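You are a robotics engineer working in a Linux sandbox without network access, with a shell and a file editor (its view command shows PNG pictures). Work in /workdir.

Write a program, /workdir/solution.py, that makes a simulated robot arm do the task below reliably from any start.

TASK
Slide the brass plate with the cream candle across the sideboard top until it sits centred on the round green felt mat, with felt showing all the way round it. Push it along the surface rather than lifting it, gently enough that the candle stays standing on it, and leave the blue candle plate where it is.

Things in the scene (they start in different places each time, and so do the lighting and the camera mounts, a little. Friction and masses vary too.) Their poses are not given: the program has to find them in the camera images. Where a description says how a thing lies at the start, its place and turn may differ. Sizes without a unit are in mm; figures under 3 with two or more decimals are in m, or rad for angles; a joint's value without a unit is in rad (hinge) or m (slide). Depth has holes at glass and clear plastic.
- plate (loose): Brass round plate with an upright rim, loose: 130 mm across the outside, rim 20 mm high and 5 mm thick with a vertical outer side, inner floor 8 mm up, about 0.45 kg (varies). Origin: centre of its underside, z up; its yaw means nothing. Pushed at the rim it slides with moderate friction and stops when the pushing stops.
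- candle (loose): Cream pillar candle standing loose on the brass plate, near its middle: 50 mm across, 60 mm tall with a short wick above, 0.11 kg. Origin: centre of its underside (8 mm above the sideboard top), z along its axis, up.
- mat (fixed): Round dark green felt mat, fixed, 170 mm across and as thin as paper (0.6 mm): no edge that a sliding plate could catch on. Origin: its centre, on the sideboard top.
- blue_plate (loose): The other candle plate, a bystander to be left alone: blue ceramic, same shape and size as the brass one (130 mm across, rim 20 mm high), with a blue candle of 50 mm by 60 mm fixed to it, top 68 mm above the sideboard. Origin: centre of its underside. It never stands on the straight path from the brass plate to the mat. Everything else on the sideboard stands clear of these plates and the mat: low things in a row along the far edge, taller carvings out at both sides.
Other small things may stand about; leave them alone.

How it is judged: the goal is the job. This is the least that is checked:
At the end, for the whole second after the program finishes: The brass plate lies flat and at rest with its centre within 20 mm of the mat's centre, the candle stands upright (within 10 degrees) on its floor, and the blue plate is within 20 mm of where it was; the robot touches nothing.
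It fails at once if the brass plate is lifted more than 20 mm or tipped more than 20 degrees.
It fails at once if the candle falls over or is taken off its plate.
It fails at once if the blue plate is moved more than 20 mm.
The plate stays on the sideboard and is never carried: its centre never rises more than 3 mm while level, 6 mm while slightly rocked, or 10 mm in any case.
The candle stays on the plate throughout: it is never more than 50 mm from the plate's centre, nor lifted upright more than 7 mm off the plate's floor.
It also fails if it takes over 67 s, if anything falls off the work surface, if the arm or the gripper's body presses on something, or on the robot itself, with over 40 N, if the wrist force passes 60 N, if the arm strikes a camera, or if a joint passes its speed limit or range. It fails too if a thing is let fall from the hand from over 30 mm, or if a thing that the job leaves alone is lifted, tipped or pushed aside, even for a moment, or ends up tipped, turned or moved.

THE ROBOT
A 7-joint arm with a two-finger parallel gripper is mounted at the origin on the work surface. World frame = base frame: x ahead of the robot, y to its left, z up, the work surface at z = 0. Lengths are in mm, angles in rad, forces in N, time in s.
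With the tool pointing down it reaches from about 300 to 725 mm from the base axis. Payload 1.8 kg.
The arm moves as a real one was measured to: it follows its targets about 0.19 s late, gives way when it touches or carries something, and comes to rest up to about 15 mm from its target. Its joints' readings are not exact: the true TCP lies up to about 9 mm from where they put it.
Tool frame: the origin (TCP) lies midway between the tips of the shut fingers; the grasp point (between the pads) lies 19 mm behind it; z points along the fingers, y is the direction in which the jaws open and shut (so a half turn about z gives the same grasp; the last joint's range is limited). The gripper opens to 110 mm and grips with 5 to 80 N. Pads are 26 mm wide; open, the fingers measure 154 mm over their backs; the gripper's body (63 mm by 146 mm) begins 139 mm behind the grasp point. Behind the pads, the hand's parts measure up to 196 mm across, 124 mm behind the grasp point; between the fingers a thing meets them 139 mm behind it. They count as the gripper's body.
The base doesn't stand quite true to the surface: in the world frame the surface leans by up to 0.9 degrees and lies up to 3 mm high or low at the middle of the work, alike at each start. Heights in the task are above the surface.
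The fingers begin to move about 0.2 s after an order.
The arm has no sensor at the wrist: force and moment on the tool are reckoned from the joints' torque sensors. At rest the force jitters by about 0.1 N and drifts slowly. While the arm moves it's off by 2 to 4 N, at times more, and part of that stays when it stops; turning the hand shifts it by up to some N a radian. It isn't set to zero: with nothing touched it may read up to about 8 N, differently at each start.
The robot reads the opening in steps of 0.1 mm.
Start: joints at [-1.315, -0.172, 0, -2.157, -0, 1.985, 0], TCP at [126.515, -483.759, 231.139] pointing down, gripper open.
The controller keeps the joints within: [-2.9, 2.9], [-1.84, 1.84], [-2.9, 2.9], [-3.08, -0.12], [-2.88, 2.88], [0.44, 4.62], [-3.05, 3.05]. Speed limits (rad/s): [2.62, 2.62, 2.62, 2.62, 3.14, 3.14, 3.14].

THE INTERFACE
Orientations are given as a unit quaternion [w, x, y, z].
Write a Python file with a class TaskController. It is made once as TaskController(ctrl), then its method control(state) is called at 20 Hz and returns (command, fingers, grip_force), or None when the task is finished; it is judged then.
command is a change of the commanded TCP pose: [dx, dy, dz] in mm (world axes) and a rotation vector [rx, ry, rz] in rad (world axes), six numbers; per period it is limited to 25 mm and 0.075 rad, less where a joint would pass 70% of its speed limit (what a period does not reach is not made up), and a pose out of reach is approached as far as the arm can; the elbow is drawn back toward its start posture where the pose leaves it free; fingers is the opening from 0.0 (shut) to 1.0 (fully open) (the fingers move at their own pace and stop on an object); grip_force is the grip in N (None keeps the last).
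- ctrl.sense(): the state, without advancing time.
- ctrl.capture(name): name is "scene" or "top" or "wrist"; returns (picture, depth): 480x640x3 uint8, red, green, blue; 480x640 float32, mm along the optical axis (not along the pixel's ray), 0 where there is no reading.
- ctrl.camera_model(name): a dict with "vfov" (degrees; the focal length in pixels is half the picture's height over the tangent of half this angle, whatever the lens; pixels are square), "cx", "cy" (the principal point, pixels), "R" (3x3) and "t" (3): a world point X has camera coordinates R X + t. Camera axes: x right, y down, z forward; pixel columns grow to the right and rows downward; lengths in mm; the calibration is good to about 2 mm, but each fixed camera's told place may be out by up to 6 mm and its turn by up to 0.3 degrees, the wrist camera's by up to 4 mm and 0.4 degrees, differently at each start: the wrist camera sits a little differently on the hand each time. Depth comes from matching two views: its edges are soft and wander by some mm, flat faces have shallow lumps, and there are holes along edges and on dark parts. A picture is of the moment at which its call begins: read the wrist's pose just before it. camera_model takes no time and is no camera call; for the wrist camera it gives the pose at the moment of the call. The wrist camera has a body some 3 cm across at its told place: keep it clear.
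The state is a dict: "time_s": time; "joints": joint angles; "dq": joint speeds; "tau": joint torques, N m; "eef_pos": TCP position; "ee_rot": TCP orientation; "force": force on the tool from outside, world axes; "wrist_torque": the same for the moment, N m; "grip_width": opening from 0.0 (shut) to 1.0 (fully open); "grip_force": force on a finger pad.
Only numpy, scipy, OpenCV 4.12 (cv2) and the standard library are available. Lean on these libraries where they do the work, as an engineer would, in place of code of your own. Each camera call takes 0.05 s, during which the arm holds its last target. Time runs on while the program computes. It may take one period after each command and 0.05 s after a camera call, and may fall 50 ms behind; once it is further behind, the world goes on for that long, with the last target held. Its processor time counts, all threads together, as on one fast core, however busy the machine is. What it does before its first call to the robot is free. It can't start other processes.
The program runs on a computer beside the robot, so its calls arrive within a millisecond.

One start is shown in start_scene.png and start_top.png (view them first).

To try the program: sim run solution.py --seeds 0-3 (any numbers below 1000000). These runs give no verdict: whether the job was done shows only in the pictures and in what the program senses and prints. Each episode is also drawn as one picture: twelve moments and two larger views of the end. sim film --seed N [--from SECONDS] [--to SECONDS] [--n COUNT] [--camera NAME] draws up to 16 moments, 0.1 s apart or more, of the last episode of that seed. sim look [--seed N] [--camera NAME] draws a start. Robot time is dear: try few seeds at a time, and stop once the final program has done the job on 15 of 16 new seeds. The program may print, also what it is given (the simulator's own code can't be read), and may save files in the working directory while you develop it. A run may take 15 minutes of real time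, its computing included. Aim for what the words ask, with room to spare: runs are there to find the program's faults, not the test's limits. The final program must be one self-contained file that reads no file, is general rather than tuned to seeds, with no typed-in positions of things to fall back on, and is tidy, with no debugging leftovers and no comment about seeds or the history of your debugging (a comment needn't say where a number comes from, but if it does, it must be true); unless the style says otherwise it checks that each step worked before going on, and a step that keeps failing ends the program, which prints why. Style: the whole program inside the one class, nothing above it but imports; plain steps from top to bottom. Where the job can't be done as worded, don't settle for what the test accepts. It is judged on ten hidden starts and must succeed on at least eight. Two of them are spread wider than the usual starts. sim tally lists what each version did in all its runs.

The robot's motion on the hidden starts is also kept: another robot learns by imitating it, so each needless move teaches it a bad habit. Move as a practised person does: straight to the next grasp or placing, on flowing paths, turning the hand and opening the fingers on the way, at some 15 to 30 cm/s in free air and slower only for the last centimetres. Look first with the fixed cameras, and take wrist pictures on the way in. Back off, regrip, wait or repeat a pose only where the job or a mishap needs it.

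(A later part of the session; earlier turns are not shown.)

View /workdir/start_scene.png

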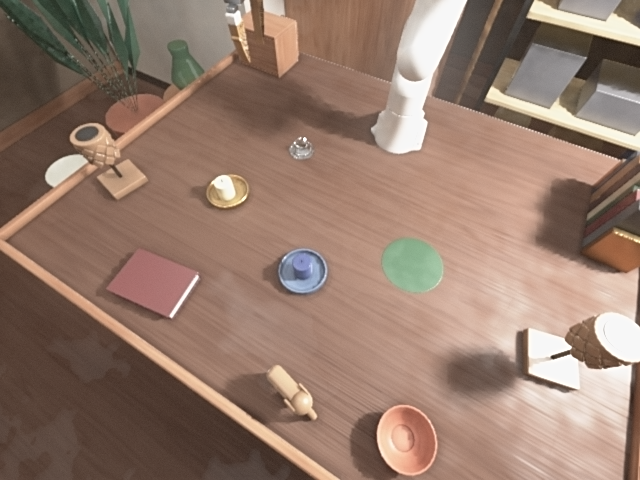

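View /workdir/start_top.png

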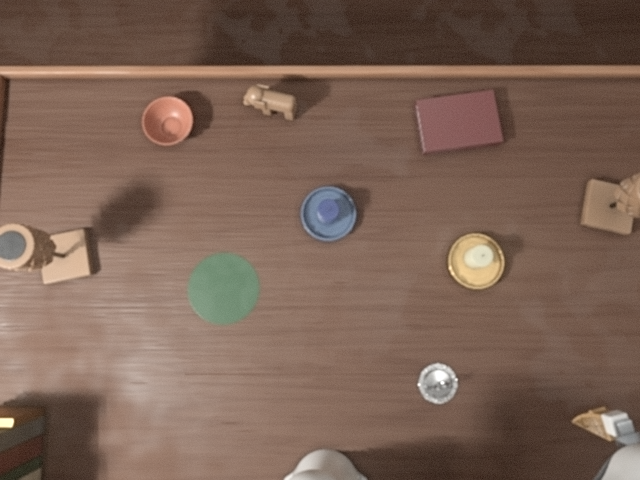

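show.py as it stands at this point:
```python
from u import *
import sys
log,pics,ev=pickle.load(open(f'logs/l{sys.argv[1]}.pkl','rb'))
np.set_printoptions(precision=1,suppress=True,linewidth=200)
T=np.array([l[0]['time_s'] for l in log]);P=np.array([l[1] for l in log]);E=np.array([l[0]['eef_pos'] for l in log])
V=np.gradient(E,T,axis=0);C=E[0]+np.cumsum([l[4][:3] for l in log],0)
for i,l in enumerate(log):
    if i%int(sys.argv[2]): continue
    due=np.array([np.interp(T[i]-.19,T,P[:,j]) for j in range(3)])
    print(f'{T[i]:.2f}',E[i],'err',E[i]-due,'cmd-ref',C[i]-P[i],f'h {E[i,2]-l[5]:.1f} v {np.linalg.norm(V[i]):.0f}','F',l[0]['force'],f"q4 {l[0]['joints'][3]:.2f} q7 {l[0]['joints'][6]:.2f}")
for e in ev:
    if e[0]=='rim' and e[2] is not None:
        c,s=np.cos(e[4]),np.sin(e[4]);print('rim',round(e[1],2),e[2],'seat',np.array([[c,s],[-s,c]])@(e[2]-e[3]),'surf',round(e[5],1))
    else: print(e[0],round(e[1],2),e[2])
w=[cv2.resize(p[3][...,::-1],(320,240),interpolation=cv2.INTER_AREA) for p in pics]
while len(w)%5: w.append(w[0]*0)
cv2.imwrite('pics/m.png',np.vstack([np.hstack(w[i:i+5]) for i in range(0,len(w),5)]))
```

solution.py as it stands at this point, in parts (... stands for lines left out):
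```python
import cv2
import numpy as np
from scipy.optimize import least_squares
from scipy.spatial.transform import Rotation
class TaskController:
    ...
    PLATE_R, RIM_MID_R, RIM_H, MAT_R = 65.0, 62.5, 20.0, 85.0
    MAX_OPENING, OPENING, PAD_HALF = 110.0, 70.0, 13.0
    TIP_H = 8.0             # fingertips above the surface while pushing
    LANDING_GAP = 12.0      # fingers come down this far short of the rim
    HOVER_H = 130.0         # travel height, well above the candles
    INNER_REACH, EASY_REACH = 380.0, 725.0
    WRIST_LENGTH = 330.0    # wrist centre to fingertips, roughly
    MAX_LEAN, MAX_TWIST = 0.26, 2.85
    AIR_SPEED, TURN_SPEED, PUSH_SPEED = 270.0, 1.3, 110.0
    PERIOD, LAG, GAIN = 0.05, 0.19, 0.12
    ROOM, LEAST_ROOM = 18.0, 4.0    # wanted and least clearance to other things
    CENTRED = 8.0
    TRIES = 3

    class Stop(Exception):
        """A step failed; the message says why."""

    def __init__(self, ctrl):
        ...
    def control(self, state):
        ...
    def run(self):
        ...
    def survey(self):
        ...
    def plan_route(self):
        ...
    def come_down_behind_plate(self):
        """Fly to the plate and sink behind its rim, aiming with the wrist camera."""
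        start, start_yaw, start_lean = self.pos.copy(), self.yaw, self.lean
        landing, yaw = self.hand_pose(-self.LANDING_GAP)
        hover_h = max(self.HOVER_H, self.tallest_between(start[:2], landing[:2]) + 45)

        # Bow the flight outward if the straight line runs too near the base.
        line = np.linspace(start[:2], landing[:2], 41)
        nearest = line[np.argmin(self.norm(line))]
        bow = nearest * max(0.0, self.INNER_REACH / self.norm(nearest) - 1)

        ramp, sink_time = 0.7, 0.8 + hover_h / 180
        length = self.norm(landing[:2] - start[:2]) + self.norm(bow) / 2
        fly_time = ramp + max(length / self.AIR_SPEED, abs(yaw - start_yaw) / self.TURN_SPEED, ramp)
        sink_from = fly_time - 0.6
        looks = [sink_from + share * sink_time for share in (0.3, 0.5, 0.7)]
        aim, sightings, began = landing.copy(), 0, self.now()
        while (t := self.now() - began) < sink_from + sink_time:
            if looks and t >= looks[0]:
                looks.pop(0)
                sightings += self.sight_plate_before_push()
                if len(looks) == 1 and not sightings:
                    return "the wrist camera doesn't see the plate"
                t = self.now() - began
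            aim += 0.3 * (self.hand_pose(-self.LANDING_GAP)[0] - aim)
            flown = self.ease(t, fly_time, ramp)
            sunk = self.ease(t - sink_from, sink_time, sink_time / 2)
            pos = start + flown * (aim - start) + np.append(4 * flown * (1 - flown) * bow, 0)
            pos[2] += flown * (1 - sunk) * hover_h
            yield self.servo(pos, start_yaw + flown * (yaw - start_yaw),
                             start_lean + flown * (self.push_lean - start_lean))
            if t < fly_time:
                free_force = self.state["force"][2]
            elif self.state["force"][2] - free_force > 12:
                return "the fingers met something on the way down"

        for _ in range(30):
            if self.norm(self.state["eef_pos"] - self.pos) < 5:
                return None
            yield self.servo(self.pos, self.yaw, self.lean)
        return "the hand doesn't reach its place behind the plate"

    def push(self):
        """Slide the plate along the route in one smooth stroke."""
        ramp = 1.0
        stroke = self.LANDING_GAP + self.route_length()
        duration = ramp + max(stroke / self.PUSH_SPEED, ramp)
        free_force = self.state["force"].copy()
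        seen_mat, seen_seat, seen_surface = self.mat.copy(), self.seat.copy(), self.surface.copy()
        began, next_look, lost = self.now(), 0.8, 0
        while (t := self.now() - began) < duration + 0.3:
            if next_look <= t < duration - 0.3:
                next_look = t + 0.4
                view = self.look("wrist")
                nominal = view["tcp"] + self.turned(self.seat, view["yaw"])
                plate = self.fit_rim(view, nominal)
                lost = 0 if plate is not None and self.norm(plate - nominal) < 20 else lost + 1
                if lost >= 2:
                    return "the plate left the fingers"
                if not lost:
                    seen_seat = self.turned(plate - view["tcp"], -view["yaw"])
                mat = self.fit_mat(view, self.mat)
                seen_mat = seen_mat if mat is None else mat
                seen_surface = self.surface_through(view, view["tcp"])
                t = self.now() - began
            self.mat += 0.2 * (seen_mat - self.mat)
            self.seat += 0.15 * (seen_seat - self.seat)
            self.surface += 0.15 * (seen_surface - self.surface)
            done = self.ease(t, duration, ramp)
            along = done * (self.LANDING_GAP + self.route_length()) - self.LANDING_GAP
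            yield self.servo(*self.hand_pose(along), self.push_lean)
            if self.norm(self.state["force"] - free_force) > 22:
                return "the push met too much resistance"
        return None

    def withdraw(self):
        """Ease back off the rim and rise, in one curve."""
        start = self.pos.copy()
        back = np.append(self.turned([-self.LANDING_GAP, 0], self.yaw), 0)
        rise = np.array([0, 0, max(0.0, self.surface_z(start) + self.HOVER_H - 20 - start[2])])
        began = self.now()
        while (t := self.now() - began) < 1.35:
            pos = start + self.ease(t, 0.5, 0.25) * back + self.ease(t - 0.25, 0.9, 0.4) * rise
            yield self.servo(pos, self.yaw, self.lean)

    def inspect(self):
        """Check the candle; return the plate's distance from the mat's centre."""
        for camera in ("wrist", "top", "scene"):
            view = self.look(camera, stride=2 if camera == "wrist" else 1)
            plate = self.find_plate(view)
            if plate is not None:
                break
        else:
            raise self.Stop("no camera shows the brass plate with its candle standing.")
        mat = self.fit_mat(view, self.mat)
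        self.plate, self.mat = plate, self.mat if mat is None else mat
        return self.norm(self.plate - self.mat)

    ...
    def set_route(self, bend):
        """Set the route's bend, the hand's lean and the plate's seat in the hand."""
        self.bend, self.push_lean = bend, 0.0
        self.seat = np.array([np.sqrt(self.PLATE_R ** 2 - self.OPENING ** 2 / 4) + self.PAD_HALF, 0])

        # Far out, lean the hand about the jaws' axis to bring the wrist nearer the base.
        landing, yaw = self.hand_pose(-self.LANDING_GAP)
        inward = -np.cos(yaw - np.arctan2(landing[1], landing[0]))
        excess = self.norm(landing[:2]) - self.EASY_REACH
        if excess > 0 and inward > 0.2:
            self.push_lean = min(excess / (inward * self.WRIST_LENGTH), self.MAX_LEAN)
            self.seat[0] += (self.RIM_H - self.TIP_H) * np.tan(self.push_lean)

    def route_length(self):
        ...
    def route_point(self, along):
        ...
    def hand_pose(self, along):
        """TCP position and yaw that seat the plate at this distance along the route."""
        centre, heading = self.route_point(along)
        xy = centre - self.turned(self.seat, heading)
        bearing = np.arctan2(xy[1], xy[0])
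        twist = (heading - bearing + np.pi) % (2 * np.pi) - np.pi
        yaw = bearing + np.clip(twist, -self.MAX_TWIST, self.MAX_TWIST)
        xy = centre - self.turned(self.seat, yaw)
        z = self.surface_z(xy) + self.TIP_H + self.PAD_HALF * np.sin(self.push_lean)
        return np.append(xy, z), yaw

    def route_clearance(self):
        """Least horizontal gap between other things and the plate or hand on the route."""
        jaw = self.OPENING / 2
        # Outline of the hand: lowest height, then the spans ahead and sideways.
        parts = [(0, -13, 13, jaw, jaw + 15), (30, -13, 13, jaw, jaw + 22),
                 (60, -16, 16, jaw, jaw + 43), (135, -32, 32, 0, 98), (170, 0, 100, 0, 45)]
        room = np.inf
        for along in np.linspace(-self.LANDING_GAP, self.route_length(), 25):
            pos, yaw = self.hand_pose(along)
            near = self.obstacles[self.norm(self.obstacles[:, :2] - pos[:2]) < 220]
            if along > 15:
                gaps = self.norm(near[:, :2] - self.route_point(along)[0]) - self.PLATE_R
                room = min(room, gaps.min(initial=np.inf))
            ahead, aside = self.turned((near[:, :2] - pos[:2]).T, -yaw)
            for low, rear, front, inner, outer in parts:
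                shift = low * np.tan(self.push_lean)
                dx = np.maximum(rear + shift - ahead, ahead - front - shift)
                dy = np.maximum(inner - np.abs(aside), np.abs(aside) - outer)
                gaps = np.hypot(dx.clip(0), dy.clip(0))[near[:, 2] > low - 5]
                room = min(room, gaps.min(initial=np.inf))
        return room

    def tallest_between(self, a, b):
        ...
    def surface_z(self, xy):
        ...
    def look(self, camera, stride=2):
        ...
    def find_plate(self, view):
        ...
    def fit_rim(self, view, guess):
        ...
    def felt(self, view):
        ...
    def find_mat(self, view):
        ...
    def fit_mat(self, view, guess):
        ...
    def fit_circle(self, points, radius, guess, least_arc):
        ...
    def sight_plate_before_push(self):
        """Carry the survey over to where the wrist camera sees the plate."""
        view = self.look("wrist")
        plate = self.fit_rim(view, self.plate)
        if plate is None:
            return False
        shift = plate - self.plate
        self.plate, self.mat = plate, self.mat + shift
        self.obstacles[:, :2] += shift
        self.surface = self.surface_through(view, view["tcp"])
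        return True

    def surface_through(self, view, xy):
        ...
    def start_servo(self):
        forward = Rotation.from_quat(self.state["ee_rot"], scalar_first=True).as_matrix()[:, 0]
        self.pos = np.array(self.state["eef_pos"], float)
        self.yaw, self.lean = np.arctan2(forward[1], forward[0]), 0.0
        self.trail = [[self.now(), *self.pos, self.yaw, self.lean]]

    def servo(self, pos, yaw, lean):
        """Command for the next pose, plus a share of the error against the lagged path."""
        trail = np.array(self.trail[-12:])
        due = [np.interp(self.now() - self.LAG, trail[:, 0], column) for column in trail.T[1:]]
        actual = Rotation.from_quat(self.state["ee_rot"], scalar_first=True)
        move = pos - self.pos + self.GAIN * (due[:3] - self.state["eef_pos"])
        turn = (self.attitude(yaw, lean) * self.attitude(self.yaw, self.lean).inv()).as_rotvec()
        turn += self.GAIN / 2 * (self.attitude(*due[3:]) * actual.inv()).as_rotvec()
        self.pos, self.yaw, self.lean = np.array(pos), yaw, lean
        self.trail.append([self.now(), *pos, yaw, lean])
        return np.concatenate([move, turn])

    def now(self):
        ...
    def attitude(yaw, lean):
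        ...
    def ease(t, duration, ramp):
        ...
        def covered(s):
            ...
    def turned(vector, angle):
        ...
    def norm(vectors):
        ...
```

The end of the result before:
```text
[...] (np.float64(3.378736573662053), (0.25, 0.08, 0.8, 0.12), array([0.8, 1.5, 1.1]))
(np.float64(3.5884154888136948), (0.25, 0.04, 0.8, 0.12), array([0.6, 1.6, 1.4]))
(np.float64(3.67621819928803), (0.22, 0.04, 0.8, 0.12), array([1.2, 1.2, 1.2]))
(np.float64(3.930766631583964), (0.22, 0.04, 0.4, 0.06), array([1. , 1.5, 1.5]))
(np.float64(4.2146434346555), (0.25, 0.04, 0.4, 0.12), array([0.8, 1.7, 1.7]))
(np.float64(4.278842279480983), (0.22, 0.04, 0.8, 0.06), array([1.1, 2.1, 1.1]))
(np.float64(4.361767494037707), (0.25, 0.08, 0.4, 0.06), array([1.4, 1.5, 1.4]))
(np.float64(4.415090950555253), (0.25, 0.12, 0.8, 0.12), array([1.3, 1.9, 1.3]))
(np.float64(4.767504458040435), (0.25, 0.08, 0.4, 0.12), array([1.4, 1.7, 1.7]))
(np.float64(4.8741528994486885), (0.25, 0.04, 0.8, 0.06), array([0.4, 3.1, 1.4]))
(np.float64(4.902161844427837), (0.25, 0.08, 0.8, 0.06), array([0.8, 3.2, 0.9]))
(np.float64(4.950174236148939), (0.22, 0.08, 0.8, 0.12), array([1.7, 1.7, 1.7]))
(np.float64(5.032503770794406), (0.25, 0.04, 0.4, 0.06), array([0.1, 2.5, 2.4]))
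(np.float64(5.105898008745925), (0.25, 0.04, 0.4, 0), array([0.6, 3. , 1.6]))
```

```bash
cd /workdir; python3 - <<'E'
s=open('solution.py').read()
def rep(a,b):
    global s
    assert s.count(a)==1,a
    s=s.replace(a,b)
rep("    PERIOD, LAG, GAIN = 0.05, 0.19, 0.12\n","    LAG = 0.23              # the arm is steered to follow its path this late\n    GAIN_I, GAIN_P, GAIN_D = 0.06, 0.5, 0.07\n")
a=s.index("        ramp, sink_time = 0.7");b=s.index("    def push(self)")
s=s[:a]+'''        ramp, sink_time = 0.7, 0.55 + hover_h / 200
        length = self.norm(landing[:2] - start[:2]) + self.norm(bow) / 2
        fly_time = ramp + max(length / self.AIR_SPEED, abs(yaw - start_yaw) / self.TURN_SPEED, ramp)
        sink_from = fly_time - 0.6
        settle_from = sink_from + sink_time - 0.7
        looks = [fly_time + wait for wait in (-0.45, -0.1, 0.3)]
        aim, sighted, began = landing.copy(), False, self.now()
        while (t := self.now() - began) < settle_from + 0.9:
            if looks and t >= looks[0]:
                looks.pop(0)
                sighted |= self.sight_plate_before_push()
                if len(looks) == 1 and not sighted:
                    return "the wrist camera doesn't see the plate"
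                t = self.now() - began
            aim += 0.25 * (self.hand_pose(-self.LANDING_GAP)[0] - aim)
            flown = self.ease(t, fly_time, ramp)
            # A brisk descent that merges into a slow last 30 mm.
            above = (hover_h - 30) * (1 - self.ease(t - sink_from, sink_time, 0.6))
            above += 30 * (1 - self.ease(t - settle_from, 1.2, 0.6))
            pos = start + flown * (aim - start) + flown * np.append(4 * (1 - flown) * bow, above)
            yield self.servo(pos, start_yaw + flown * (yaw - start_yaw),
                             start_lean + flown * (self.push_lean - start_lean))
            if t < fly_time:
                free_force = self.state["force"][2]
            elif self.state["force"][2] - free_force > 12:
                return "the fingers met something on the way down"

        for _ in range(30):
            if self.norm(self.error[:2]) < 10 and abs(self.error[2]) < 6:
                return None
            yield self.servo(self.hand_pose(-self.LANDING_GAP)[0], self.yaw, self.lean)
        return "the hand doesn't reach its place behind the plate"

'''+s[b:]
rep("        ramp = 1.0\n","        ramp = 0.9\n")
rep("        began, next_look, lost = self.now(), 0.8, 0\n","        leftover = self.pos - self.hand_pose(-self.LANDING_GAP)[0]\n        began, next_look, lost = self.now(), 0.8, 0\n")
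rep("< duration + 0.3:","< duration + 0.15:")
rep("            yield self.servo(*self.hand_pose(along), self.push_lean)\n","            pos, yaw = self.hand_pose(along)\n            leftover *= 0.65\n            yield self.servo(pos + leftover, yaw, self.push_lean)\n")
rep('''        self.bend, self.push_lean = bend, 0.0
''','''        self.bend, self.push_lean = bend, 0.0
        ahead, aside = self.turned(self.plate, -self.route_point(0)[1])
        self.twist = -np.arctan2(aside, ahead)
''')
rep('''        twist = (heading - bearing + np.pi) % (2 * np.pi) - np.pi
''','''        twist = self.twist + (heading - bearing - self.twist + np.pi) % (2 * np.pi) - np.pi
''')
rep('''        plate = self.fit_rim(view, self.plate)
        if plate is None:
            return False
''','''        plate = self.find_plate(view)
        if plate is None or self.norm(plate - self.plate) > 50:
            return False
''')
rep('''        self.trail = [[''','''        self.error, self.trim = np.zeros(3), np.zeros(3)
        self.trail = [[''')
rep('''"""Command for the next pose, plus a share of the error against the lagged path."""''','''"""Command for the next pose, with PID feedback against the lagged path."""''')
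rep('''        move = pos - self.pos + self.GAIN * (due[:3] - self.state["eef_pos"])
''','''        error = due[:3] - self.state["eef_pos"]
        elapsed = max(self.now() - trail[-1, 0], 0.05)
        trim = self.GAIN_P * error + self.GAIN_D * (error - self.error) / elapsed
        move = pos - self.pos + self.GAIN_I * error + trim - self.trim
        self.error, self.trim = error, trim
''')
rep("turn += self.GAIN / 2 *","turn += self.GAIN_I *")
rep("self.ease(t - 0.25, 0.9, 0.4) * rise","self.ease(t - 0.3, 1.0, 0.5) * rise")
rep("< 1.35:","< 1.4:")
open('solution.py','w').write(s)
E
sed -i 's/T\[i\]-.19/T[i]-.23/' show.py
cat solution.py tail.py > dev.py; sim run dev.py --seeds 7;sim run dev.py --seeds 9; python3 show.py 2 3;python3 show.py 1 3
```

```text
seed 7: ran (13.34 s, 0.24 s of it while the program computed)
  peaks (forces smoothed over 0.04 s; joint_speed as a share of its limit): {'wrist_N': 1.94, 'joint_speed': 0.27}
  printed:
    plate [445. 392.] mat [643.  34.] bend -20.0 room 19 lean 0.0
    Done: the plate is 1.3 mm from the mat's centre.
    log 1
seed 7 drawn, picture: /workdir/pics/film_8_7.png
1 run
seed 9: ran (11.37 s, 0.22 s of it while the program computed)
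  peaks (forces smoothed over 0.04 s; joint_speed as a share of its limit): {'wrist_N': 1.49, 'joint_speed': 0.3}
  printed:
    plate [719. -98.] mat [ 458. -260.] bend -10.0 room 19 lean 0.24
    Done: the plate is 2.4 mm from the mat's centre.
    log 2
seed 9 drawn, picture: /workdir/pics/film_9_9.png
1 run
0.05 [ 126.8 -484.3  232. ] err [0. 0. 0.] cmd-ref [0. 0. 0.] h 237.1 v 0 F [-1.3 -0.8 -0.7] q4 -2.16 q7 -0.00
0.42 [ 126.9 -484.2  232. ] err [-3.4 -2.1  0.5] cmd-ref [ 3.7  2.4 -0.5] h 236.9 v 9 F [-1.9 -1.2 -0.8] q4 -2.16 q7 -0.00
0.57 [ 134.2 -481.9  231.7] err [-1.  -3.   0.8] cmd-ref [-1.1  2.4 -0.7] h 236.5 v 104 F [-4.4 -0.4 -2.9] q4 -2.16 q7 0.03
0.72 [ 153.4 -473.3  228.6] err [ 0.  -5.5  0.2] cmd-ref [0.9 5.6 0.3] h 233.1 v 179 F [-3.3 -2.7 -1.2] q4 -2.16 q7 0.10
0.87 [ 182.3 -456.5  223. ] err [ 0.7 -6.5 -1.5] cmd-ref [-0.4  5.9  1.2] h 227.3 v 268 F [-2.8 -2.2 -2.1] q4 -2.18 q7 0.22
1.02 [ 218.8 -434.1  218.7] err [ 3.5 -5.  -1.2] cmd-ref [-2.6  5.3  0.4] h 222.8 v 290 F [-2.  -2.2 -3.2] q4 -2.19 q7 0.36
1.17 [ 253.1 -410.3  214.7] err [ 3.3 -2.7 -0.4] cmd-ref [-1.3  4.6  0.2] h 218.6 v 268 F [-1.6 -2.7 -1. ] q4 -2.20 q7 0.50
1.32 [ 284.3 -386.4  211.5] err [ 0.1 -0.1  1. ] cmd-ref [ 0.9  3.3 -1.3] h 215.2 v 264 F [-2.6 -3.  -2.8] q4 -2.21 q7 0.64
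1.47 [ 315.3 -361.   208.1] err [-3.3  3.9  2.3] cmd-ref [ 3.2 -0.2 -1.4] h 211.5 v 270 F [-2.3 -2.5 -1.4] q4 -2.21 q7 0.78
1.62 [ 347.  -337.7  201.9] err [-5.9  5.8  0.8] cmd-ref [ 4.4  0.2 -0.2] h 205.1 v 264 F [-2.8 -2.2 -3.1] q4 -2.20 q7 0.92
1.77 [ 381.3 -317.8  197.1] err [-5.9  4.2  0.7] cmd-ref [ 4.5  0.9 -1. ] h 200.0 v 269 F [-3.4 -3.5 -2.1] q4 -2.18 q7 1.06
1.92 [ 416.1 -297.3  192.4] err [-5.5  3.3  0.7] cmd-ref [ 5.5  0.2 -0.9] h 195.1 v 271 F [-3.4 -2.8 -0.7] q4 -2.15 q7 1.20
2.07 [ 450.3 -276.4  187.3] err [-5.7  2.8  0.4] cmd-ref [ 6.8 -0.1 -0.9] h 189.9 v 268 F [-3.1 -3.8 -3.3] q4 -2.12 q7 1.34
2.22 [ 484.9 -255.7  183. ] err [-5.5  2.1  0.7] cmd-ref [ 7.2 -0.2 -1.5] h 185.3 v 276 F [-3.3 -3.6 -2.4] q4 -2.08 q7 1.48
2.37 [ 520.3 -233.8  178.6] err [-4.4  2.6  1. ] cmd-ref [ 7.5 -1.5 -1.6] h 180.6 v 280 F [-4.9 -3.  -2.1] q4 -2.04 q7 1.62
2.52 [ 555.3 -211.2  174. ] err [-3.9  3.8  1.2] cmd-ref [ 8.1 -2.9 -2. ] h 175.9 v 280 F [-5.5 -1.9 -2.7] q4 -1.99 q7 1.75
2.67 [ 590.1 -188.5  169.9] err [-3.4  5.   1.8] cmd-ref [ 8.6 -4.  -2.7] h 171.5 v 273 F [-3.5 -3.  -1.6] q4 -1.93 q7 1.88
2.82 [ 624.3 -167.3  165.4] err [-3.6  4.8  2. ] cmd-ref [ 9.7 -4.3 -2.9] h 166.8 v 267 F [-3.6 -2.4 -1.5] q4 -1.87 q7 2.02
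2.97 [ 658.  -146.5  160.5] err [-4.2  4.2  1.8] cmd-ref [10.8 -4.8 -3. ] h 161.7 v 267 F [-4.9 -3.8 -2.9] q4 -1.79 q7 2.15
3.12 [ 691.9 -125.5  155.8] err [-4.8  3.8  1.8] cmd-ref [11.9 -5.3 -3.4] h 156.7 v 267 F [-3.8 -3.4 -2. ] q4 -1.70 q7 2.28
3.32 [736.7 -98.3 149.3] err [-5.1  2.9  1.5] cmd-ref [12.7 -5.3 -3.4] h 145.2 v 254 F [-5.1 -3.  -3.2] q4 -1.57 q7 2.45
3.47 [764.8 -81.5 142.8] err [-4.4  2.8  0.5] cmd-ref [12.6 -6.4 -2.8] h 138.6 v 184 F [-4.3 -2.6 -3.2] q4 -1.47 q7 2.54
3.67 [786.1 -72.6 127.3] err [-0.6  3.9 -1. ] cmd-ref [10.2 -7.4 -2.1] h 122.4 v 122 F [-4.5 -2.6 -1.4] q4 -1.39 q7 2.61
3.82 [791.5 -75.  109.4] err [2.  0.7 1.5] cmd-ref [ 8.8 -4.2 -5.4] h 104.6 v 141 F [-3.8 -2.9 -3.1] q4 -1.38 q7 2.62
3.97 [795.1 -77.9  84.9] err [ 5.4 -2.3  1.4] cmd-ref [ 6.4 -3.6 -2.9] h 80.1 v 185 F [-4.1 -2.8 -1. ] q4 -1.39 q7 2.62
4.17 [793.6 -76.2  49.7] err [ 4.1 -0.4 -3.3] cmd-ref [ 8.6 -5.9 -0.5] h 44.3 v 132 F [-5.9 -3.6 -3.3] q4 -1.42 q7 2.62
4.32 [793.1 -76.1  35.7] err [ 3.6 -1.  -1.5] cmd-ref [ 6.9 -3.8 -3.1] h 30.4 v 68 F [-4.7 -2.4 -0.9] q4 -1.42 q7 2.62
4.47 [793.8 -76.6  27.3] err [ 4.3 -2.4 -0.6] cmd-ref [ 5.8 -3.3 -2. ] h 21.9 v 51 F [-5.7 -2.7 -1.8] q4 -1.42 q7 2.62
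4.62 [793.4 -75.4  20.7] err [ 3.8 -1.6 -1. ] cmd-ref [ 5.9 -4.1 -1.6] h 15.3 v 36 F [-4.3 -3.6 -0.8] q4 -1.43 q7 2.62
4.77 [792.7 -75.4  17.4] err [ 3.  -1.7 -0.6] cmd-ref [ 5.6 -2.9 -1.8] h 12.0 v 12 F [-3.9 -4.4 -0.8] q4 -1.43 q7 2.62
4.92 [792.6 -76.5  16.5] err [ 3.5 -2.7 -0.4] cmd-ref [ 4.  -2.  -1.7] h 11.2 v 9 F [-4.1 -2.7 -0.2] q4 -1.43 q7 2.62
5.07 [792.3 -77.4  14.2] err [ 5.9 -2.5 -2.4] cmd-ref [ 1.  -2.2  0.9] h 8.9 v 26 F [-4.8 -2.4 -1.3] q4 -1.44 q7 2.62
5.22 [788.7 -78.9  10.8] err [ 8.6 -1.5 -5.7] cmd-ref [-1.3 -2.6  3.3] h 5.5 v 47 F [-3.9 -2.  -1.9] q4 -1.47 q7 2.61
5.42 [776.5 -83.1  11.8] err [11.  -1.  -4.6] cmd-ref [-4.3 -2.3  1.5] h 6.6 v 89 F [-1.8 -1.4 -2.7] q4 -1.53 q7 2.57
5.57 [762.7 -89.6  13.1] err [11.5 -2.5 -3.2] cmd-ref [-5.9 -0.4  2. ] h 7.9 v 111 F [-2.7 -1.1 -1.5] q4 -1.60 q7 2.53
5.72 [746.1 -97.1  12.6] err [ 9.1 -3.5 -3.7] cmd-ref [-4.7  0.1  3.5] h 7.5 v 123 F [-1.6 -2.8 -2.8] q4 -1.67 q7 2.48
5.92 [ 724.2 -105.9   13.3] err [ 6.2 -3.3 -3. ] cmd-ref [-5.7  0.3  3.2] h 8.4 v 104 F [-3.1 -2.2 -3.8] q4 -1.75 q7 2.42
6.07 [ 709.5 -110.9   13.5] err [ 7.1 -2.3 -2.6] cmd-ref [-7.8  0.1  3.9] h 8.7 v 115 F [-2.8 -2.4 -2.5] q4 -1.80 q7 2.37
6.27 [ 685.7 -119.3   13.3] err [ 4.6 -2.4 -2.6] cmd-ref [-6.3  1.1  4.2] h 8.7 v 129 F [-2.3 -3.1 -2.8] q4 -1.89 q7 2.30
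6.42 [ 669.  -125.3   13.7] err [ 3.5 -1.7 -2.1] cmd-ref [-7.6  0.2  4.2] h 9.4 v 107 F [-2.2 -2.6 -2.3] q4 -1.94 q7 2.25
6.57 [ 653.5 -131.1   13.6] err [ 3.1 -0.5 -1.9] cmd-ref [-7.6  0.2  4.8] h 9.5 v 118 F [-2.9 -1.2 -3.1] q4 -1.99 q7 2.19
6.77 [ 631.6 -141.6   13.5] err [ 1.3 -1.2 -1.7] cmd-ref [-6.8  1.2  4.8] h 9.8 v 115 F [-3.2 -2.8 -3.4] q4 -2.05 q7 2.12
6.92 [ 617.3 -148.3   13.7] err [ 1.7 -0.1 -1.3] cmd-ref [-8.  -0.2  4.9] h 10.2 v 107 F [-1.5 -2.6 -2.3] q4 -2.09 q7 2.06
7.12 [ 596.5 -159.    13.4] err [ 0.3 -0.  -1.2] cmd-ref [-6.7  0.8  5.2] h 10.2 v 121 F [-2.8 -2.6 -3.5] q4 -2.14 q7 1.98
7.27 [ 582.3 -167.7   13.5] err [ 0.3 -0.2 -0.9] cmd-ref [-7.9  0.2  5. ] h 10.6 v 103 F [-2.1 -0.6 -3.9] q4 -2.17 q7 1.93
7.42 [ 568.  -175.4   13.3] err [ 0.2  0.7 -0.8] cmd-ref [-7.1 -0.2  5.4] h 10.6 v 113 F [-2.4 -1.  -2.9] q4 -2.21 q7 1.86
7.62 [ 549.6 -187.8   13.3] err [ 0.4  0.4 -0.5] cmd-ref [-8.2  0.1  5.1] h 11.0 v 100 F [-2.7 -2.6 -2.6] q4 -2.24 q7 1.79
7.77 [ 537.1 -196.4   13.1] err [ 1.5  1.5 -0.5] cmd-ref [-8.5 -0.9  5.4] h 11.0 v 110 F [-1.9 -1.5 -2. ] q4 -2.27 q7 1.73
7.97 [ 520.4 -211.1   13. ] err [ 0.6 -1.2 -0.3] cmd-ref [-7.7  2.   5.2] h 11.0 v 96 F [-2.4 -2.7 -2.5] q4 -2.30 q7 1.65
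8.12 [ 512.4 -217.9   13. ] err [ 0.8 -1.6 -0.1] cmd-ref [-8.5  0.8  5.2] h 11.2 v 46 F [-2.9 -3.2 -2.7] q4 -2.31 q7 1.62
8.27 [ 507.9 -220.6   12.9] err [ 1.2 -0.4 -0.1] cmd-ref [-8.7  0.5  5.2] h 11.2 v 28 F [-3.5 -1.9 -2.3] q4 -2.32 q7 1.60
8.42 [ 505.7 -223.    12.9] err [ 0.9 -1.2  0. ] cmd-ref [-8.6  1.9  5.1] h 11.2 v 14 F [-3.8 -1.8 -2.7] q4 -2.32 q7 1.59
8.57 [ 505.1 -223.6   12.8] err [ 0.6 -1.5  0. ] cmd-ref [-8.6  1.6  5.2] h 11.2 v 2 F [-3.6 -1.9 -3.1] q4 -2.32 q7 1.59
8.72 [ 504.7 -223.6   12.8] err [ 0.2 -1.4  0. ] cmd-ref [-8.2  2.   5.2] h 11.1 v 5 F [-3.  -1.6 -2.5] q4 -2.32 q7 1.59
8.87 [ 504.4 -223.3   12.7] err [-0.9 -1.9 -0. ] cmd-ref [-7.2  2.9  5.2] h 11.0 v 10 F [-2.9 -2.6 -2.9] q4 -2.32 q7 1.59
9.02 [ 505.4 -219.7   12.5] err [-4.3 -2.2 -0.2] cmd-ref [-4.   2.9  5.5] h 10.8 v 38 F [-3.5 -3.1 -3. ] q4 -2.32 q7 1.59
9.17 [ 508.5 -214.2   13.6] err [-4.7  0.1 -0.4] cmd-ref [-5.4  0.6  5.7] h 11.9 v 43 F [-4.  -2.6 -1.7] q4 -2.32 q7 1.59
9.32 [ 511.6 -212.6   20.7] err [-1.8  1.6 -3.4] cmd-ref [-6.5  1.1  9.2] h 18.9 v 85 F [-3.6 -1.3 -4.9] q4 -2.30 q7 1.60
9.47 [ 512.7 -214.    41.1] err [-0.7  0.1 -5.7] cmd-ref [-6.5  2.4  9.8] h 39.3 v 188 F [-2.9 -3.7 -4. ] q4 -2.29 q7 1.60
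9.62 [ 515.2 -214.1   73.9] err [ 1.8 -0.  -1.8] cmd-ref [-8.5  1.7  5.5] h 72.2 v 225 F [-3.1 -2.9 -2.2] q4 -2.27 q7 1.63
9.77 [ 515.9 -213.5  102.6] err [2.4 0.6 3.4] cmd-ref [-7.7  1.2  3.3] h 100.9 v 141 F [-4.2 -2.  -1.6] q4 -2.26 q7 1.65
rim 0.05 [718.8 -98.2] seat [-223.5  670.5] surf -5.1
rim 0.05 [487.1 267.7] seat [-636.2  539. ] surf -5.1
mat 0.05 [ 457.6 -259.6]
rim 3.32 [ 711.8 -107.8] seat [13.4 -4.2] surf 3.9
rim 3.67 [ 712.6 -106.4] seat [77.3  3.7] surf 4.8
rim 4.07 [ 712.8 -104.2] seat [86.6 -4.8] surf 5.4
rim 5.42 [ 710.1 -104.4] seat [73.6 -5.2] surf 5.5
mat 5.42 None
rim 5.82 [ 675.6 -127.7] seat [70.7 -1.3] surf 4.9
mat 5.82 None
rim 6.27 [ 629.1 -149.3] seat [70.5 -1.1] surf 4.2
mat 6.27 None
rim 6.72 [ 581.9 -171.8] seat [70.3 -1.1] surf 3.4
mat 6.72 None
rim 7.12 [ 543.2 -194.5] seat [70.1 -1.2] surf 2.9
mat 7.12 None
rim 7.52 [ 506.7 -219.9] seat [70.  -1.1] surf 2.3
mat 7.52 [ 451.7 -268.2]
rim 7.97 [ 469.9 -251.9] seat [70.  -1.6] surf 1.7
mat 7.97 [ 451.6 -268. ]
rim 9.97 [ 449.8 -273. ] seat [88.   0.4] surf 0.7
mat 9.97 [ 449.8 -270.6]
0.05 [ 126.8 -484.3  232. ] err [0. 0. 0.] cmd-ref [0. 0. 0.] h 238.7 v 0 F [ 0.8 -2.2  0.2] q4 -2.16 q7 0.00
0.44 [ 126.9 -484.2  232. ] err [-3.8 -4.4  0.5] cmd-ref [ 3.8  4.6 -0.5] h 238.5 v 12 F [ 0.3 -2.4  0.3] q4 -2.16 q7 -0.00
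0.59 [ 135.  -479.   230.4] err [-0.4 -4.6 -0.5] cmd-ref [-1.9  2.8  1.2] h 236.5 v 127 F [-0.5 -3.9  0.2] q4 -2.16 q7 0.01
0.74 [ 152.5 -462.4  227.2] err [ 1.2 -6.4 -1.7] cmd-ref [0.1 6.7 1.3] h 233.0 v 193 F [-0.8 -2.   1.4] q4 -2.19 q7 0.05
0.89 [ 175.6 -435.4  225.1] err [ 1.6 -7.1 -0.7] cmd-ref [-1.1  6.8  0.1] h 230.5 v 281 F [-0.1 -3.6 -0.2] q4 -2.25 q7 0.11
1.04 [ 203.  -399.7  222.8] err [ 4.  -3.4  0.5] cmd-ref [-3.1  4.2 -0.3] h 227.9 v 301 F [ 1.4 -3.   0.3] q4 -2.31 q7 0.18
1.19 [ 225.7 -363.6  219.7] err [ 2.8 -0.1  0.9] cmd-ref [-1.   3.8 -0.3] h 224.5 v 270 F [-0.1 -4.1  0.4] q4 -2.37 q7 0.25
1.34 [ 246.7 -329.9  216.4] err [1.  0.4 1.1] cmd-ref [-1.3  4.5 -0.5] h 220.8 v 268 F [-0.5 -2.   1.9] q4 -2.42 q7 0.32
1.49 [ 268.8 -295.6  212.6] err [1.7 1.1 0.8] cmd-ref [-2.5  3.4 -0.3] h 216.6 v 274 F [ 0.7 -3.6  0.4] q4 -2.47 q7 0.40
1.64 [ 288.3 -260.8  208.8] err [1.  2.  0.5] cmd-ref [-1.5  3.  -0.5] h 212.5 v 260 F [-0.2 -3.8  0.5] q4 -2.51 q7 0.48
1.79 [ 306.5 -226.8  205.6] err [0.2 1.7 0.8] cmd-ref [-1.6  3.2 -0.9] h 208.9 v 260 F [-0.3 -3.6  0. ] q4 -2.54 q7 0.56
1.94 [ 324.2 -191.9  202. ] err [0.1 1.9 0.7] cmd-ref [-1.7  2.4 -0.8] h 205.0 v 262 F [ 0.7 -2.6 -0.4] q4 -2.56 q7 0.64
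2.09 [ 340.1 -156.8  198.3] err [-0.5  1.9  0.6] cmd-ref [-1.   2.4 -0.9] h 200.9 v 254 F [-0.9 -3.1  0.5] q4 -2.57 q7 0.73
2.24 [ 354.9 -122.   195. ] err [-0.9  1.3  0.7] cmd-ref [-1.   2.6 -1.2] h 197.2 v 255 F [-0.7 -3.9 -0.1] q4 -2.58 q7 0.82
2.39 [368.3 -86.6 191.9] err [-1.4  0.8  1.2] cmd-ref [-0.1  2.6 -1.8] h 193.9 v 249 F [ 0.9 -3.5  1. ] q4 -2.58 q7 0.91
2.54 [379.3 -51.6 188.8] err [-3.2 -0.4  1.6] cmd-ref [ 1.7  3.7 -1.9] h 190.4 v 242 F [ 0.5 -2.4  0.3] q4 -2.58 q7 1.00
2.69 [388.7 -16.8 183.6] err [-5.3 -2.2 -0. ] cmd-ref [ 3.6  4.9 -0.4] h 184.9 v 246 F [ 1.9 -3.7  1.1] q4 -2.58 q7 1.10
2.84 [398.6  19.2 180.3] err [-5.6 -3.2  0.1] cmd-ref [ 3.5  5.5 -1.8] h 181.2 v 256 F [ 1.6 -3.2  0.4] q4 -2.56 q7 1.19
2.99 [409.2  57.  177.7] err [-4.  -2.8  1. ] cmd-ref [ 3.1  5.  -2.1] h 178.3 v 267 F [ 1.1 -3.6  0.1] q4 -2.52 q7 1.29
3.14 [417.1  96.5 173.5] err [-3.8 -1.   0.4] cmd-ref [ 4.6  3.9 -1.3] h 173.8 v 272 F [ 0.9 -3.3 -0.5] q4 -2.49 q7 1.38
3.29 [423.3 135.  170.1] err [-4.1 -0.6  0.5] cmd-ref [ 5.3  5.4 -2.1] h 170.1 v 248 F [ 1.3 -2.3  1.4] q4 -2.44 q7 1.48
3.44 [429.4 171.5 167.4] err [-3.3 -2.6  1.3] cmd-ref [ 5.1  6.9 -2.6] h 167.0 v 254 F [ 0.1 -3.1  0.8] q4 -2.39 q7 1.59
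3.59 [433.5 210.3 163.8] err [-3.1 -2.7  1.2] cmd-ref [ 6.2  6.6 -2.5] h 163.1 v 264 F [-0.8 -3.8  0.9] q4 -2.34 q7 1.71
3.74 [436.  249.  160.7] err [-3.4 -3.3  1.6] cmd-ref [ 6.7  8.1 -3.4] h 159.7 v 255 F [-0.3 -3.4 -1.3] q4 -2.27 q7 1.83
3.89 [438.8 287.7 158.2] err [-2.1 -4.3  2.7] cmd-ref [ 5.7  9.  -4.4] h 157.0 v 269 F [ 1.1 -3.1  1.1] q4 -2.20 q7 1.96
4.04 [440.2 330.3 154.8] err [-0.8 -1.8  2.7] cmd-ref [ 5.9  6.3 -4.4] h 153.2 v 295 F [ 1.5 -3.5 -0.4] q4 -2.12 q7 2.08
4.19 [440.2 373.8 150.6] err [0.1 1.4 2.1] cmd-ref [ 5.   5.3 -4.3] h 148.8 v 283 F [ 0.7 -4.1  0.1] q4 -2.04 q7 2.19
4.39 [437.5 424.1 144.2] err [0.5 0.4 0.4] cmd-ref [ 6.   7.9 -3.3] h 136.0 v 209 F [ 0.2 -1.7 -0.7] q4 -1.93 q7 2.30
4.54 [438.1 452.6 139.5] err [-0.6  0.3  0.8] cmd-ref [ 6.4  5.7 -4.7] h 131.2 v 183 F [ 0.1 -2.5  2.5] q4 -1.85 q7 2.35
4.74 [442.9 475.3 121.8] err [0.1 5.1 1.7] cmd-ref [ 5.7  3.6 -5. ] h 113.0 v 139 F [ 0.7 -2.   2.2] q4 -1.76 q7 2.39
4.89 [443.7 471.3  96.9] err [-0.5 -1.6 -0.2] cmd-ref [ 5.9  9.9 -2.8] h 88.1 v 181 F [ 0.7 -3.5  1.9] q4 -1.75 q7 2.39
5.09 [445.9 473.5  62.9] err [ 0.3 -0.3 -1.7] cmd-ref [ 6.   4.4 -3. ] h 53.8 v 150 F [ 0.9 -2.   0.8] q4 -1.75 q7 2.40
5.24 [445.5 476.9  44.5] err [-0.3  2.7 -1. ] cmd-ref [ 5.3  3.3 -3.4] h 35.4 v 107 F [ 0.1 -3.7 -0.1] q4 -1.75 q7 2.40
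5.39 [448.5 476.7  30.8] err [ 3.2  2.2 -2.1] cmd-ref [ 2.4  5.  -1.6] h 21.7 v 77 F [ 1.7 -2.5  0.4] q4 -1.76 q7 2.40
5.54 [449.  475.9  22.5] err [ 3.9  1.2 -2.8] cmd-ref [ 3.   4.7 -1.9] h 13.4 v 36 F [ 0.4 -1.6 -0.1] q4 -1.77 q7 2.40
5.69 [449.1 476.8  18.7] err [ 4.   2.  -1.4] cmd-ref [ 1.8  3.4 -2.5] h 9.6 v 23 F [ 1.6 -2.7  1.2] q4 -1.77 q7 2.40
5.84 [450.1 476.7  15.3] err [ 5.   2.1 -2.6] cmd-ref [0.5 3.4 0. ] h 6.2 v 24 F [ 1. -2.  1.] q4 -1.78 q7 2.40
5.99 [450.1 475.7  12.3] err [ 4.7  3.  -5. ] cmd-ref [0.2 1.8 1.8] h 3.3 v 18 F [ 1.  -2.3  1.1] q4 -1.78 q7 2.40
6.14 [451.  471.6  12.1] err [ 4.8  4.2 -5. ] cmd-ref [-1.1  0.8  1.5] h 3.2 v 46 F [ 0.4 -1.2  0.2] q4 -1.79 q7 2.39
6.29 [452.3 463.6  13. ] err [ 5.2  5.6 -4. ] cmd-ref [-2.  -1.5  1.9] h 4.2 v 64 F [-0.8 -0.6  1.1] q4 -1.82 q7 2.36
6.49 [452.2 446.6  12.8] err [ 3.7  7.2 -4.1] cmd-ref [-1.4 -2.8  2.8] h 4.0 v 99 F [ 0.5 -0.4  1. ] q4 -1.88 q7 2.30
6.64 [454.  430.   13.2] err [ 3.1  6.2 -3.6] cmd-ref [-2.6 -2.1  3. ] h 4.5 v 126 F [ 2.4 -0.5  0.7] q4 -1.92 q7 2.24
6.84 [459.5 405.1  13.6] err [ 4.1  1.9 -3.1] cmd-ref [-3.7 -0.5  3.6] h 5.0 v 112 F [ 1.5 -0.7 -0.7] q4 -1.97 q7 2.15
6.99 [461.5 390.9  14.1] err [ 2.9  3.6 -2.6] cmd-ref [-2.6 -4.6  3.8] h 5.6 v 92 F [-0.2 -1.2  0.2] q4 -2.00 q7 2.09
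7.14 [463.  374.1  13.8] err [ 2.5  4.3 -2.7] cmd-ref [-3.8 -3.6  4.5] h 5.6 v 133 F [ 0.5  0.8 -0.1] q4 -2.04 q7 2.03
7.34 [467.  346.8  14.2] err [ 2.8  0.  -2.1] cmd-ref [-4.  -1.4  4.2] h 6.2 v 117 F [ 1.1 -1.3 -0.2] q4 -2.09 q7 1.94
7.49 [469.2 331.5  14.7] err [ 1.2  1.2 -1.4] cmd-ref [-3.1 -3.6  4.4] h 6.9 v 104 F [-0.4 -0.9  0.4] q4 -2.12 q7 1.88
7.69 [474.5 308.8  14.5] err [ 0.8  0.4 -1.4] cmd-ref [-3.9 -1.8  4.7] h 6.9 v 121 F [-0.2 -0.6  0.8] q4 -2.15 q7 1.79
7.84 [479.2 292.4  14.5] err [ 0.3 -0.  -1.1] cmd-ref [-3.2 -2.4  4.8] h 7.2 v 111 F [ 0.6 -0.7 -1.2] q4 -2.17 q7 1.73
7.99 [484.4 276.2  14.4] err [-0.1 -0.5 -1. ] cmd-ref [-3.3 -1.9  4.9] h 7.3 v 116 F [ 0.3 -1.2 -0.6] q4 -2.18 q7 1.67
8.19 [492.2 255.2  14.5] err [-0.4 -0.7 -0.7] cmd-ref [-2.9 -2.4  4.8] h 7.6 v 101 F [-1.2 -1.4 -0.9] q4 -2.20 q7 1.58
8.34 [498.1 240.7  14.6] err [-1.1  0.1 -0.4] cmd-ref [-2.6 -2.2  4.9] h 7.8 v 116 F [ 0.8 -0.3  0.4] q4 -2.20 q7 1.52
8.54 [508.1 218.6  14.4] err [-0.7 -1.9 -0.4] cmd-ref [-2.8 -0.6  5. ] h 7.8 v 111 F [ 0.1 -1.7  0.9] q4 -2.20 q7 1.43
8.69 [513.9 204.9  14.3] err [-2.4 -0.8 -0.3] cmd-ref [-0.5 -2.   5. ] h 7.9 v 100 F [-0.4  0.1 -0.2] q4 -2.20 q7 1.38
8.84 [520.2 189.5  14.4] err [-4.1 -1.7 -0.2] cmd-ref [0.6 0.2 4.8] h 8.0 v 119 F [-0.7 -0.  -1.3] q4 -2.20 q7 1.31
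9.04 [530.8 169.2  16.5] err [-4.8 -2.9  2.2] cmd-ref [ 1.3 -0.1  2.4] h 10.3 v 100 F [-0.8  0.7 -0.4] q4 -2.20 q7 1.24
9.19 [539.3 156.9  18.4] err [-5.3 -1.2  4.2] cmd-ref [ 2.3 -0.6  1.3] h 12.3 v 109 F [-1.3  0.3  0.3] q4 -2.19 q7 1.18
9.39 [553.8 137.8  17.9] err [-3.4 -2.   3.8] cmd-ref [1.1 0.8 1.6] h 11.9 v 117 F [-1.5 -0.2 -0.1] q4 -2.16 q7 1.10
9.54 [564.9 125.9  17.7] err [-2.  -0.3  3.6] cmd-ref [ 1.1 -1.1  0.8] h 11.7 v 110 F [-1.9  0.8  0.3] q4 -2.14 q7 1.05
9.74 [578.9 107.5  17.3] err [-1.  -0.5  3.3] cmd-ref [1.4 0.5 0.5] h 11.4 v 114 F [-2.9 -1.1  0.6] q4 -2.10 q7 0.98
9.89 [587.9  95.4  17.1] err [-1.2 -0.9  3.2] cmd-ref [ 2.   0.2 -0.1] h 11.2 v 85 F [-1.3 -0.   0.9] q4 -2.07 q7 0.93
10.04 [595.6  86.9  16.9] err [-0.7 -0.4  3.1] cmd-ref [ 1.2  0.1 -0.6] h 11.1 v 67 F [-0.4  0.1  1.9] q4 -2.04 q7 0.90
10.19 [601.2  81.2  16.2] err [ 0.5 -0.5  2.4] cmd-ref [ 0.7  0.5 -0.4] h 10.4 v 38 F [-2.2 -0.8 -0.3] q4 -2.02 q7 0.87
10.34 [603.4  78.9  15.2] err [ 0.7 -0.2  1.3] cmd-ref [ 1.   0.  -0.2] h 9.3 v 9 F [-1.5 -0.8  0.5] q4 -2.01 q7 0.86
10.49 [603.5  78.7  14.9] err [0.4 0.2 1. ] cmd-ref [ 1.  -0.  -0.6] h 9.0 v 1 F [-1.9  0.1  0.6] q4 -2.00 q7 0.86
10.64 [603.5  78.7  14.9] err [0.4 0.2 1. ] cmd-ref [ 0.9 -0.  -0.7] h 9.0 v 1 F [-1.7 -0.   0.6] q4 -2.00 q7 0.86
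10.79 [603.4  78.7  14.7] err [0.5 0.1 0.8] cmd-ref [ 0.5  0.3 -0.8] h 8.8 v 0 F [-1.5 -0.4  0.8] q4 -2.00 q7 0.86
10.94 [603.3  79.1  14.7] err [ 3.7 -2.4  0.8] cmd-ref [-3.3  3.  -1. ] h 8.8 v 10 F [-0.7 -1.   0.6] q4 -2.00 q7 0.86
11.09 [602.   82.2  14. ] err [ 6.9 -3.3 -0.1] cmd-ref [-4.8  2.1  0.2] h 8.1 v 33 F [ 0.5 -1.8 -0.2] q4 -2.00 q7 0.86
11.24 [600.8  86.4  15.2] err [ 6.7 -0.1 -5.3] cmd-ref [-4.6 -0.2  5.7] h 9.3 v 43 F [ 0.8 -1.7 -1.5] q4 -2.00 q7 0.86
11.39 [598.3  85.7  29.9] err [  4.2  -0.8 -10.1] cmd-ref [-3.5  2.4  7.7] h 24.0 v 166 F [ 1.7 -3.1 -3.4] q4 -2.00 q7 0.86
11.54 [598.5  85.   62.9] err [ 4.4 -1.4 -6. ] cmd-ref [-6.4  2.2  2.8] h 57.0 v 248 F [ 0.6 -3.  -0.8] q4 -1.98 q7 0.86
11.69 [599.5  85.   96.8] err [ 5.4 -1.4  0.5] cmd-ref [-7.   2.4  0.6] h 90.9 v 177 F [-0.1 -1.2  0.8] q4 -1.97 q7 0.86
11.84 [597.6  85.1 114.2] err [ 3.6 -1.4  2.2] cmd-ref [-6.1  2.5  1.5] h 108.3 v 79 F [-0.8 -1.6 -0.1] q4 -1.96 q7 0.86
rim 0.05 [445.1 391.8] seat [-766.9  529.8] surf -6.7
rim 0.05 [ 437.5 -287.9] seat [-111.2  350.3] surf -6.7
mat 0.05 [643.5  33.6]
rim 4.29 [457.9 393.7] seat [-2.9 18.4] surf 7.7
rim 4.64 [458.7 395.5] seat [68.   8.7] surf 8.7
rim 5.04 [457.5 396. ] seat [75.7  0.6] surf 9.1
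rim 6.39 [458.3 390.1] seat [70.  -5.2] surf 9.3
mat 6.39 None
rim 6.84 [475.1 346.8] seat [66.4  1. ] surf 8.7
mat 6.84 None
rim 7.24 [486.1 304.6] seat [66.3  1.2] surf 8.1
mat 7.24 None
rim 7.64 [498. 260.] seat [66.3  1.1] surf 7.5
mat 7.64 None
rim 8.09 [517.9 212.4] seat [66.3  1.1] surf 6.9
mat 8.09 None
rim 8.49 [538.9 173.7] seat [66.3  1.1] surf 6.6
mat 8.49 None
rim 8.94 [562.9 131.2] seat [66.3  1. ] surf 6.3
mat 8.94 None
rim 9.34 [590.   98.1] seat [66.   1.1] surf 6.1
mat 9.34 [654.4  35.8]
rim 9.74 [623.   66.5] seat [65.9  1.3] surf 6.0
mat 9.74 [653.3  35.8]
rim 11.94 [654.5  32.6] seat [77.7 -2.2] surf 5.7
mat 11.94 [653.4  32.1]
```

View /workdir/pics/film_8_7.png

View /workdir/pics/film_9_9.png

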